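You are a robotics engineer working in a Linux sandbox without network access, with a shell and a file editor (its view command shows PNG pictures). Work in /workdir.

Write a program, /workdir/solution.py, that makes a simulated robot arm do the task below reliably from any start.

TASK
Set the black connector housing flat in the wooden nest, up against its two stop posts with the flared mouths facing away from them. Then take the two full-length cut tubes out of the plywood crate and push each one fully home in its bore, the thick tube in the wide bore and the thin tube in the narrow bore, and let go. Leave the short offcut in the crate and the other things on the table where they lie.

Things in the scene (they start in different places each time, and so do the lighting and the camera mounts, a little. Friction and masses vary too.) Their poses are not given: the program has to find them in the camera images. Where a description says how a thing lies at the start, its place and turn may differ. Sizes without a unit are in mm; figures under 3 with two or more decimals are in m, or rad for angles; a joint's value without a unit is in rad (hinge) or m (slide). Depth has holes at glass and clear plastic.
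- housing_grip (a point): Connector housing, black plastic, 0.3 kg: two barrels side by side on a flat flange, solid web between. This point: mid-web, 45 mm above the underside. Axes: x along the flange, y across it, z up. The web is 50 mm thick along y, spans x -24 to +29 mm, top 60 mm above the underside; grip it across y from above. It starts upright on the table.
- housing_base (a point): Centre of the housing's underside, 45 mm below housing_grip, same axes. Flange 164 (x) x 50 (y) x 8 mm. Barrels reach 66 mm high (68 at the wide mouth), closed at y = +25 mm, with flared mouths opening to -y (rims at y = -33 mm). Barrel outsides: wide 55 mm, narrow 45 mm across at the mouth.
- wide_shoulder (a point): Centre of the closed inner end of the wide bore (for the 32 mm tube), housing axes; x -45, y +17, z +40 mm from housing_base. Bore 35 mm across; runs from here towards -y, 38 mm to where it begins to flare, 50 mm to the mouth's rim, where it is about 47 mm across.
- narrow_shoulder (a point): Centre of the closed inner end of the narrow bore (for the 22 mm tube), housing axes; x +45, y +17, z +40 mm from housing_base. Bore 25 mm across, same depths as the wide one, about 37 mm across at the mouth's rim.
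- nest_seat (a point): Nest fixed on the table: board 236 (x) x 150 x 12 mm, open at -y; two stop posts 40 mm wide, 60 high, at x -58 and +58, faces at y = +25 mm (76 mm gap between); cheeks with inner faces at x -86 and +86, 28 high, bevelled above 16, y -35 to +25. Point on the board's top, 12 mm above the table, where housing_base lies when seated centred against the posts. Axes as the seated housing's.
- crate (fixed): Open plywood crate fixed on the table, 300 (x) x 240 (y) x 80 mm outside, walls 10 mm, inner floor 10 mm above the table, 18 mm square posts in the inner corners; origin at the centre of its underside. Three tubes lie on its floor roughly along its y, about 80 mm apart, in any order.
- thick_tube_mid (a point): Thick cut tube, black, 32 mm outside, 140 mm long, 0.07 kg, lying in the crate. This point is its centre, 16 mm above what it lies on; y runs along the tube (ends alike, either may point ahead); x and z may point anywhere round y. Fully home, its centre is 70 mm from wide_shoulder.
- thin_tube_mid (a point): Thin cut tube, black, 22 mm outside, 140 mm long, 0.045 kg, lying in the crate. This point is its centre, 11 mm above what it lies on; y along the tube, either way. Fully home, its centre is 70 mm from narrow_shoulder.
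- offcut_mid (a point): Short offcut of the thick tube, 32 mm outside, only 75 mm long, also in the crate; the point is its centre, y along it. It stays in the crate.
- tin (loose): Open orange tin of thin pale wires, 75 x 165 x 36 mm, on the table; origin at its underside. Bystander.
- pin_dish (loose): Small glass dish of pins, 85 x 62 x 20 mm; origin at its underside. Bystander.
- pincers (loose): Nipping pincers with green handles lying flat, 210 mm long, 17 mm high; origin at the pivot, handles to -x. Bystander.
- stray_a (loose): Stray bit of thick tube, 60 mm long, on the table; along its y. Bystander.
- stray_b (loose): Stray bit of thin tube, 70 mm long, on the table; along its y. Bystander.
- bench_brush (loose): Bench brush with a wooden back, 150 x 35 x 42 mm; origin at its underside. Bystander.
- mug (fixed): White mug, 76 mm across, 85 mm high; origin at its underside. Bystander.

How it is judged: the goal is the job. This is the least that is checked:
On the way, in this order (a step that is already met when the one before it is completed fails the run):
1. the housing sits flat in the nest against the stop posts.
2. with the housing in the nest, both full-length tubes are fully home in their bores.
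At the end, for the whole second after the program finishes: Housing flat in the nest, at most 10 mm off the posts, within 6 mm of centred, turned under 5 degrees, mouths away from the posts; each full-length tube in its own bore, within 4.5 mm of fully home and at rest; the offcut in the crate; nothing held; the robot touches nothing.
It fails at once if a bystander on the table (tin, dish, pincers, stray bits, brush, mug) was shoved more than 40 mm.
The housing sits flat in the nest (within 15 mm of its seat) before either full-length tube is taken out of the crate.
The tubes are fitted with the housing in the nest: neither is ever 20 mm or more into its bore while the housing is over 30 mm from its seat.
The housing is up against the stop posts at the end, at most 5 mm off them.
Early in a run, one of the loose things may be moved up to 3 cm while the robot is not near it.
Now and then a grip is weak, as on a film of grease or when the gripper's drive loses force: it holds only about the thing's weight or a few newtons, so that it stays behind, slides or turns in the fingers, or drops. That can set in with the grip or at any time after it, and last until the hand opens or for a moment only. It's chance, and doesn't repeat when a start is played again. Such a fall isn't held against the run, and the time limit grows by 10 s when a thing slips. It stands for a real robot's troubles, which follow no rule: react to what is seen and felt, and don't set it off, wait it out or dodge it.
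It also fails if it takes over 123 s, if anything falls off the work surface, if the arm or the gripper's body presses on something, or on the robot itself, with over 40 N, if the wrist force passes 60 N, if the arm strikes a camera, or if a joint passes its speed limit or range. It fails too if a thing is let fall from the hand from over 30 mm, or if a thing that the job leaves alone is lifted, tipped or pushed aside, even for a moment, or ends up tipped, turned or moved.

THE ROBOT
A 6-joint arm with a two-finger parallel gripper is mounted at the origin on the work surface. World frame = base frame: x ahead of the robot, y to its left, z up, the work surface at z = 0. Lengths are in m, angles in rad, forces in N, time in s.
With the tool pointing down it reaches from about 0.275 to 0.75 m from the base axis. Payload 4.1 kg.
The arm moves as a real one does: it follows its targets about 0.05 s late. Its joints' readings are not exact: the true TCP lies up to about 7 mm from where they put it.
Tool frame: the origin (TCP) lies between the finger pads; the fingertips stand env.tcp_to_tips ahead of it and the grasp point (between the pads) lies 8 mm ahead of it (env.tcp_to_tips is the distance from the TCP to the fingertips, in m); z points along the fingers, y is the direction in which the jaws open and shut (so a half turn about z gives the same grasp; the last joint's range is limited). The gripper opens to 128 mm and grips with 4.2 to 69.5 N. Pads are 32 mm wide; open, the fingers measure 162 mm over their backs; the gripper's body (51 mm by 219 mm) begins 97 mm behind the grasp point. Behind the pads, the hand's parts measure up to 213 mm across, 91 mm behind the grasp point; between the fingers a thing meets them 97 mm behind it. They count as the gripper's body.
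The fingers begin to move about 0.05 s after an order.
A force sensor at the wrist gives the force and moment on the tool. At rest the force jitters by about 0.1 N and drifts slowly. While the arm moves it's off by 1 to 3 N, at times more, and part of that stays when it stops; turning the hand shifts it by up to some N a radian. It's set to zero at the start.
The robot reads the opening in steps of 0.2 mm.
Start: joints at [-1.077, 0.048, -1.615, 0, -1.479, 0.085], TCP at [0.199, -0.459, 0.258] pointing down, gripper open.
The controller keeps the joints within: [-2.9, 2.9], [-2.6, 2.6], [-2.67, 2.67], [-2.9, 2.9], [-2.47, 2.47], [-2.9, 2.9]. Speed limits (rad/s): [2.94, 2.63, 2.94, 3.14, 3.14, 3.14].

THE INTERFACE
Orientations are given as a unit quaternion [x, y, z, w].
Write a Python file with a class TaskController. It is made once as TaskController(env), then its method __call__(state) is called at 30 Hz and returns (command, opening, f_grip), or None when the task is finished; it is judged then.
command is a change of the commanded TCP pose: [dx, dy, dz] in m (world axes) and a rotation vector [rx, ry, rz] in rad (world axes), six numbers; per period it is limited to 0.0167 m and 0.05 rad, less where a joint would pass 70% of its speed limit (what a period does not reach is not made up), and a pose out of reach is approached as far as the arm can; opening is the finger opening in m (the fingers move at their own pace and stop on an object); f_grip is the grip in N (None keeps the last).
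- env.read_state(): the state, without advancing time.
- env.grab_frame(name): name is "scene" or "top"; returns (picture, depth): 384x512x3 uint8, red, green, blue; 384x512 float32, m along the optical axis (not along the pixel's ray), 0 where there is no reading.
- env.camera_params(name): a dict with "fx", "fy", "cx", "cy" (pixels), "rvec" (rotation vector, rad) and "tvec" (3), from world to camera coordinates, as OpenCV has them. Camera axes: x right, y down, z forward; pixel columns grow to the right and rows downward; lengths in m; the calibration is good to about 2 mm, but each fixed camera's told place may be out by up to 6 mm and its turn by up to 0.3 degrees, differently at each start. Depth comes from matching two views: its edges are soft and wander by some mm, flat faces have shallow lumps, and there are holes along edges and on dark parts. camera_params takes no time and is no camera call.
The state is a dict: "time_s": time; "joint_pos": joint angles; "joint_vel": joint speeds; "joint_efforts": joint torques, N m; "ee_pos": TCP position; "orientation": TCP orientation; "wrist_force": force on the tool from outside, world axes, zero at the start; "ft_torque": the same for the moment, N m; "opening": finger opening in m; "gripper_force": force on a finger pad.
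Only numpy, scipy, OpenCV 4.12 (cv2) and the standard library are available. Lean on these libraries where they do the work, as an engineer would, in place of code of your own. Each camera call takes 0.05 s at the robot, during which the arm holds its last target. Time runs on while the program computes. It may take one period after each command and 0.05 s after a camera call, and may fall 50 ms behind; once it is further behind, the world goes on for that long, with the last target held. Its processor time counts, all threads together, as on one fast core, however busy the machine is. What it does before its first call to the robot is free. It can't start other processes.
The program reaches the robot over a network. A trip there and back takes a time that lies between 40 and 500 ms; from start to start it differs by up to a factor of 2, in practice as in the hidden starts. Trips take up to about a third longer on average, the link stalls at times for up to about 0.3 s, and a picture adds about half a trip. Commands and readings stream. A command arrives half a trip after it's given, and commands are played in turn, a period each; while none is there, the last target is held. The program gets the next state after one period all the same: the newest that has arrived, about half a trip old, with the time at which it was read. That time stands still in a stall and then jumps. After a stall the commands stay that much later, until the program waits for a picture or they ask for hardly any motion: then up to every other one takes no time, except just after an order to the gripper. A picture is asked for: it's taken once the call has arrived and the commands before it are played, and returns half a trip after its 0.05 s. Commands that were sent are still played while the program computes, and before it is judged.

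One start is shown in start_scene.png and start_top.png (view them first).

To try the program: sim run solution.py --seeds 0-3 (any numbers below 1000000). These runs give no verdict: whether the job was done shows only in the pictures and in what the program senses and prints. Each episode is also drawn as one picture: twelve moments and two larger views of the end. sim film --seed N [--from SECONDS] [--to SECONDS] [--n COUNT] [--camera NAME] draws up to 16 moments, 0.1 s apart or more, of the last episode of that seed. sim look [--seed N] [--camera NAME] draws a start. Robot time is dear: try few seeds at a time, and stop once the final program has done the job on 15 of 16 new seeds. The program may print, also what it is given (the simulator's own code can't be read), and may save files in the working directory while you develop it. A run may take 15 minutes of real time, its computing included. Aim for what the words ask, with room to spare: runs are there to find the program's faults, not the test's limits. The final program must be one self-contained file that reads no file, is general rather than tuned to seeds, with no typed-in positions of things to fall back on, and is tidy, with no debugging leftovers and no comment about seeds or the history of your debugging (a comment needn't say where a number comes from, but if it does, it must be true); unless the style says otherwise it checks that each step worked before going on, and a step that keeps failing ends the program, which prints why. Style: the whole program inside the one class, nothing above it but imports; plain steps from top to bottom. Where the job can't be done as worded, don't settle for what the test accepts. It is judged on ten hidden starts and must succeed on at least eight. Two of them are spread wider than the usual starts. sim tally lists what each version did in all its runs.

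```bash
cd /workdir; ls -la; sim --help; nproc; python3 -V
```

View /workdir/start_scene.png

View /workdir/start_top.png

```text
total 640
drwxr-xr-x  3 agent agent   4096 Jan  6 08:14 .
drwxr-xr-x 23 root  root    4096 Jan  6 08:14 ..
drwxr-xr-x  2 agent agent   4096 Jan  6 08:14 pics
-rw-r--r--  1 agent agent 346612 Jan  1  1970 start_scene.png
-rw-r--r--  1 agent agent 294381 Jan  1  1970 start_top.png
usage: sim [-h] {run,look,film,tally} ...

positional arguments:
  {run,look,film,tally}

options:
  -h, --help            show this help message and exit
4
Python 3.13.15
```

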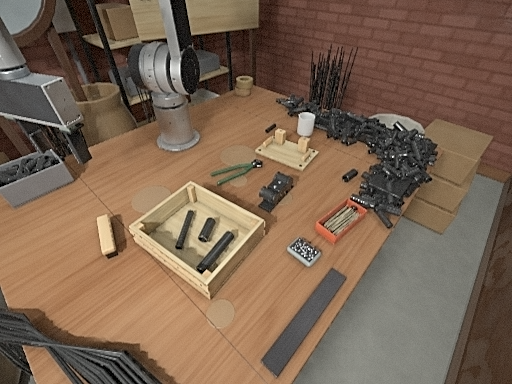

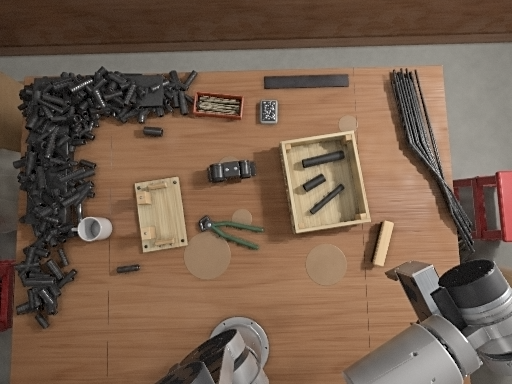

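```bash
cd /workdir; for c in run look film tally; do sim $c --help; done; ls pics; python3 -c "import cv2,scipy,numpy;print(cv2.__version__,scipy.__version__,numpy.__version__)"; python3 -c "import matplotlib"; pip list 2>/dev/null
```

```text
usage: sim run [-h] [--seeds SEEDS] [--film] program

positional arguments:
  program

options:
  -h, --help     show this help message and exit
  --seeds SEEDS
  --film
usage: sim look [-h] [--seed SEED] [--camera CAMERA]

options:
  -h, --help       show this help message and exit
  --seed SEED
  --camera CAMERA
usage: sim film [-h] [--seed SEED] [--from START] [--to STOP] [--n N]
                [--camera CAMERA]

options:
  -h, --help       show this help message and exit
  --seed SEED
  --from START
  --to STOP
  --n N
  --camera CAMERA
usage: sim tally [-h] [program]

positional arguments:
  program

options:
  -h, --help  show this help message and exit
4.12.0 1.16.1 2.3.5
Traceback (most recent call last):
  File "<string>", line 1, in <module>
    import matplotlib
ModuleNotFoundError: No module named 'matplotlib'
```

```bash
cd /workdir; mkdir -p data; cat > cap.py <<'E'
import numpy as np, pickle, time, os
class TaskController:
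    def __init__(s, env):
        s.env=env
    def __call__(s, st):
        e=s.env
        d={'st':st,'tips':e.tcp_to_tips}
        for n in ('top','scene'):
            d[n]=[e.grab_frame(n) for i in range(2)]
            d[n+'_p']=e.camera_params(n)
            print(n,e.read_state()['time_s'])
        print(st,d['tips'],d['top_p'],d['scene_p'],[a for a in dir(e) if a[0]!='_'])
        pickle.dump(d,open('data/cap_%d.pkl'%int(time.time()*1000),'wb'))
        return None
E
time sim run cap.py --seeds 0-7; ls data pics
```

```text
seed 0: ran (3.09 s)
  peaks (forces smoothed over 0.04 s; joint_speed as a share of its limit): {'wrist_N': 0.04, 'joint_speed': 0.0}
  printed:
    top 0.7667
    scene 1.6583
    {'time_s': 0.0, 'joint_pos': array([-1.07710152e+00,  4.81901927e-02, -1.61450863e+00,  8.16071855e-05,
           -1.47893710e+00,  8.48966685e-02]), 'joint_vel': array([ 0.00095744, -0.00040077, -0.00191843, -0.00068636, -0.00089928,
            0.00010656]), 'joint_efforts': array([ 6.45636214e-03, -3.70418025e+01,  3.20768303e+01, -1.39666852e+00,
           -2.12978511e-02,  2.75080461e-03]), 'ee_pos': array([ 0.19874492, -0.45876654,  0.25749603]), 'orientation': array([ 8.35912649e-01, -5.48862498e-01,  3.10873626e-07, -4.60330405e-05]), 'wrist_force': array([0., 0., 0.]), 'ft_torque': array([-4.63535215e-05, -6.52208856e-04,  3.94527920e-04]), 'gripper_force': 0.0, 'opening': 0.128554} 0.019 {'fx': 351.302728733129, 'fy': 351.302728733129, 'cx': 254.4071482741901, 'cy': 185.65363663844101, 'rvec': array([ 2.17843021, -2.15450665,  0.11377075]), 'tvec': array([-0.08658967,  0.52391741,  1.15827785])} {'fx': 254.7926057511187, 'fy': 254.7926057511187, 'cx': 252.66900616567105, 'cy': 188.9101932246389, 'rvec': array([ 2.17611333,  0.8772755 , -0.37855868]), 'tvec': array([-0.31152158, -0.24506745,  1.23457847])} ['Unreachable', 'camera_params', 'grab_frame', 'read_state', 'tcp_to_tips']
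seed 1: ran (2.55 s)
  peaks (forces smoothed over 0.04 s; joint_speed as a share of its limit): {'wrist_N': 0.04, 'joint_speed': 0.0}
  printed:
    top 0.5083
    scene 1.1667
    {'time_s': 0.0, 'joint_pos': array([-1.07709996e+00,  4.81916207e-02, -1.61451081e+00,  8.00561965e-05,
           -1.47893666e+00,  8.49007900e-02]), 'joint_vel': array([-1.55614907e-04,  3.83854776e-04, -1.68103683e-03, -8.34615794e-05,
            2.19800668e-03,  1.51098017e-03]), 'joint_efforts': array([ 7.95257926e-03, -3.70508501e+01,  3.20802452e+01, -1.39564387e+00,
           -1.36734617e-02,  6.41612734e-03]), 'ee_pos': array([ 0.19874473, -0.45876578,  0.25749436]), 'orientation': array([ 8.35911984e-01, -5.48863510e-01, -1.44672804e-06, -4.61061824e-05]), 'wrist_force': array([0., 0., 0.]), 'ft_torque': array([0.00755947, 0.00503936, 0.00284849]), 'gripper_force': 0.0, 'opening': 0.128554} 0.019 {'fx': 351.302728733129, 'fy': 351.302728733129, 'cx': 254.4071482741901, 'cy': 185.65363663844101, 'rvec': array([ 2.19369987, -2.15958257,  0.14619556]), 'tvec': array([-0.09809641,  0.52489019,  1.13646808])} {'fx': 254.7926057511187, 'fy': 254.7926057511187, 'cx': 252.66900616567105, 'cy': 188.9101932246389, 'rvec': array([ 2.23573996,  0.84310752, -0.36508165]), 'tvec': array([-0.3420799 , -0.26667131,  1.20020503])} ['Unreachable', 'camera_params', 'grab_frame', 'read_state', 'tcp_to_tips']
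seed 2: ran (2.69 s)
  peaks (forces smoothed over 0.04 s; joint_speed as a share of its limit): {'wrist_N': 0.04, 'joint_speed': 0.0}
  printed:
    top 0.5833
    scene 1.2833
    {'time_s': 0.0, 'joint_pos': array([-1.07709787e+00,  4.81916740e-02, -1.61450981e+00,  8.14618818e-05,
           -1.47893836e+00,  8.49020401e-02]), 'joint_vel': array([-0.00035633, -0.00062108,  0.00071699,  0.00056426,  0.00141809,
           -0.00107697]), 'joint_efforts': array([ 6.48114854e-03, -3.70569320e+01,  3.20765607e+01, -1.39680607e+00,
           -2.06717865e-02, -4.97912792e-03]), 'ee_pos': array([ 0.19874605, -0.45876491,  0.25749474]), 'orientation': array([ 8.35912182e-01, -5.48863209e-01, -1.44188682e-06, -4.68993397e-05]), 'wrist_force': array([0., 0., 0.]), 'ft_torque': array([-0.00011605,  0.00109823,  0.00082817]), 'gripper_force': 0.0, 'opening': 0.128554} 0.019 {'fx': 351.302728733129, 'fy': 351.302728733129, 'cx': 254.4071482741901, 'cy': 185.65363663844101, 'rvec': array([ 2.15475031, -2.15307205,  0.07760519]), 'tvec': array([-0.05495132,  0.51679207,  1.14551438])} {'fx': 254.7926057511187, 'fy': 254.7926057511187, 'cx': 252.66900616567105, 'cy': 188.9101932246389, 'rvec': array([ 2.18783832,  0.84632755, -0.35319759]), 'tvec': array([-0.34731867, -0.22272623,  1.19279753])} ['Unreachable', 'camera_params', 'grab_frame', 'read_state', 'tcp_to_tips']
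seed 3: ran (3.03 s)
  peaks (forces smoothed over 0.04 s; joint_speed as a share of its limit): {'wrist_N': 0.04, 'joint_speed': 0.0}
  printed:
    top 0.725
    scene 1.6083
    {'time_s': 0.0, 'joint_pos': array([-1.07709938e+00,  4.81913937e-02, -1.61451136e+00,  8.12848066e-05,
           -1.47893457e+00,  8.48999690e-02]), 'joint_vel': array([-0.00062141,  0.00090433, -0.00013042,  0.00088467,  0.00012483,
           -0.00069899]), 'joint_efforts': array([ 7.06359326e-04, -3.70671503e+01,  3.20750063e+01, -1.38906532e+00,
           -1.74159089e-02, -9.98517372e-04]), 'ee_pos': array([ 0.19874567, -0.45876594,  0.25749414]), 'orientation': array([ 8.35912340e-01, -5.48862969e-01, -3.77229901e-07, -4.62228829e-05]), 'wrist_force': array([0., 0., 0.]), 'ft_torque': array([-0.00595115,  0.00093211,  0.00453671]), 'gripper_force': 0.0, 'opening': 0.128554} 0.019 {'fx': 351.302728733129, 'fy': 351.302728733129, 'cx': 254.4071482741901, 'cy': 185.65363663844101, 'rvec': array([ 2.20152554, -2.16928078,  0.06527872]), 'tvec': array([-0.09420648,  0.50314436,  1.19336061])} {'fx': 254.7926057511187, 'fy': 254.7926057511187, 'cx': 252.66900616567105, 'cy': 188.9101932246389, 'rvec': array([ 2.18672291,  0.87073938, -0.38153409]), 'tvec': array([-0.32295997, -0.23610908,  1.2108994 ])} ['Unreachable', 'camera_params', 'grab_frame', 'read_state', 'tcp_to_tips']
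seed 4: ran (3.0 s)
  peaks (forces smoothed over 0.04 s; joint_speed as a share of its limit): {'wrist_N': 0.04, 'joint_speed': 0.0}
  printed:
    top 0.7167
    scene 1.575
    {'time_s': 0.0, 'joint_pos': array([-1.07709960e+00,  4.81916863e-02, -1.61451025e+00,  8.25342058e-05,
           -1.47893634e+00,  8.48998628e-02]), 'joint_vel': array([-2.33525404e-05,  4.81265003e-04, -7.64385994e-04, -7.34934760e-04,
           -3.00091715e-04,  4.89430407e-04]), 'joint_efforts': array([ 5.27787225e-03, -3.70622854e+01,  3.20749754e+01, -1.39406992e+00,
           -2.68422427e-02, -3.78471728e-03]), 'ee_pos': array([ 0.19874588, -0.45876557,  0.25749445]), 'orientation': array([ 8.35912277e-01, -5.48863064e-01, -4.98167853e-07, -4.69956871e-05]), 'wrist_force': array([0., 0., 0.]), 'ft_torque': array([ 0.00105569, -0.00197449,  0.00923963]), 'gripper_force': 0.0, 'opening': 0.128554} 0.019 {'fx': 351.302728733129, 'fy': 351.302728733129, 'cx': 254.4071482741901, 'cy': 185.65363663844101, 'rvec': array([ 2.13682223, -2.19619642,  0.11187923]), 'tvec': array([-0.07600968,  0.54249807,  1.16266862])} {'fx': 254.7926057511187, 'fy': 254.7926057511187, 'cx': 252.66900616567105, 'cy': 188.9101932246389, 'rvec': array([ 2.1191017 ,  0.92609055, -0.41124618]), 'tvec': array([-0.27885338, -0.21679862,  1.2448691 ])} ['Unreachable', 'camera_params', 'grab_frame', 'read_state', 'tcp_to_tips']
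seed 5: ran (3.33 s)
  peaks (forces smoothed over 0.04 s; joint_speed as a share of its limit): {'wrist_N': 0.04, 'joint_speed': 0.0}
  printed:
    top 0.8583
    scene 1.8833
    {'time_s': 0.0, 'joint_pos': array([-1.07709926e+00,  4.81900341e-02, -1.61451065e+00,  7.89086233e-05,
           -1.47893604e+00,  8.48979049e-02]), 'joint_vel': array([ 5.89930476e-04,  1.79882597e-03, -1.09127517e-03, -1.45307177e-03,
            9.38876580e-04,  8.12500152e-05]), 'joint_efforts': array([ 5.96034845e-03, -3.70749311e+01,  3.20680646e+01, -1.39088981e+00,
           -2.86940771e-02,  3.20315786e-03]), 'ee_pos': array([ 0.19874486, -0.4587662 ,  0.2574953 ]), 'orientation': array([ 8.35912998e-01, -5.48861966e-01, -6.78869693e-07, -4.50409207e-05]), 'wrist_force': array([0., 0., 0.]), 'ft_torque': array([-0.00889214, -0.00312746, -0.00075862]), 'gripper_force': 0.0, 'opening': 0.128554} 0.019 {'fx': 351.302728733129, 'fy': 351.302728733129, 'cx': 254.4071482741901, 'cy': 185.65363663844101, 'rvec': array([ 2.16781237, -2.18221692,  0.11135975]), 'tvec': array([-0.08727575,  0.51851457,  1.17565225])} {'fx': 254.7926057511187, 'fy': 254.7926057511187, 'cx': 252.66900616567105, 'cy': 188.9101932246389, 'rvec': array([ 2.17291339,  0.88064112, -0.39122335]), 'tvec': array([-0.32301081, -0.23825836,  1.23126394])} ['Unreachable', 'camera_params', 'grab_frame', 'read_state', 'tcp_to_tips']
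seed 6: ran (2.83 s)
  peaks (forces smoothed over 0.04 s; joint_speed as a share of its limit): {'wrist_N': 0.04, 'joint_speed': 0.0}
  printed:
    top 0.6
    scene 1.4333
    {'time_s': 0.0, 'joint_pos': array([-1.07710166e+00,  4.81897782e-02, -1.61451071e+00,  8.06163374e-05,
           -1.47893888e+00,  8.49017711e-02]), 'joint_vel': array([-7.17566967e-04,  1.48784464e-03, -1.87987014e-04, -8.62023313e-04,
           -7.28482522e-05,  6.09510988e-04]), 'joint_efforts': array([ 3.13237674e-03, -3.70630137e+01,  3.20761042e+01, -1.38760407e+00,
           -1.40685534e-02,  3.07618805e-03]), 'ee_pos': array([ 0.19874381, -0.45876541,  0.2574953 ]), 'orientation': array([ 8.35911235e-01, -5.48864651e-01, -1.43261395e-06, -4.64156804e-05]), 'wrist_force': array([0., 0., 0.]), 'ft_torque': array([ 0.00109984, -0.00595076,  0.00410327]), 'gripper_force': 0.0, 'opening': 0.128554} 0.019 {'fx': 351.302728733129, 'fy': 351.302728733129, 'cx': 254.4071482741901, 'cy': 185.65363663844101, 'rvec': array([ 2.1836794 , -2.14207523,  0.14726391]), 'tvec': array([-0.10092427,  0.53647484,  1.12835824])} {'fx': 254.7926057511187, 'fy': 254.7926057511187, 'cx': 252.66900616567105, 'cy': 188.9101932246389, 'rvec': array([ 2.1679387 ,  0.9304507 , -0.38539011]), 'tvec': array([-0.29415723, -0.25272745,  1.2291441 ])} ['Unreachable', 'camera_params', 'grab_frame', 'read_state', 'tcp_to_tips']
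seed 7: ran (2.5 s)
  peaks (forces smoothed over 0.04 s; joint_speed as a share of its limit): {'wrist_N': 0.04, 'joint_speed': 0.0}
  printed:
    top 0.5083
    scene 1.1167
    {'time_s': 0.0, 'joint_pos': array([-1.07710109e+00,  4.81917394e-02, -1.61451104e+00,  7.83102473e-05,
           -1.47893633e+00,  8.48984095e-02]), 'joint_vel': array([-0.00048928,  0.00016092, -0.00022152,  0.00012848,  0.00177745,
           -0.00082384]), 'joint_efforts': array([ 5.09871488e-03, -3.70552346e+01,  3.20705118e+01, -1.38102403e+00,
           -2.59585841e-02, -9.60435089e-03]), 'ee_pos': array([ 0.19874364, -0.45876634,  0.2574943 ]), 'orientation': array([ 8.35912372e-01, -5.48862919e-01, -1.86589915e-06, -4.53446486e-05]), 'wrist_force': array([0., 0., 0.]), 'ft_torque': array([ 0.00701252, -0.00244427, -0.00647469]), 'gripper_force': 0.0, 'opening': 0.128554} 0.019 {'fx': 351.302728733129, 'fy': 351.302728733129, 'cx': 254.4071482741901, 'cy': 185.65363663844101, 'rvec': array([ 2.1820344 , -2.11979837,  0.11566147]), 'tvec': array([-0.07828094,  0.5248565 ,  1.14301364])} {'fx': 254.7926057511187, 'fy': 254.7926057511187, 'cx': 252.66900616567105, 'cy': 188.9101932246389, 'rvec': array([ 2.21148527,  0.80018708, -0.37694316]), 'tvec': array([-0.34402279, -0.23521703,  1.19206366])} ['Unreachable', 'camera_params', 'grab_frame', 'read_state', 'tcp_to_tips']
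8 run
data:
cap_1799223381130.pkl
cap_1799223381163.pkl
cap_1799223381170.pkl
cap_1799223381285.pkl
cap_1799223386368.pkl
cap_1799223386393.pkl
cap_1799223386503.pkl
cap_1799223386516.pkl

pics:

real	0m10.770s
user	0m0.025s
sys	0m0.008s
```

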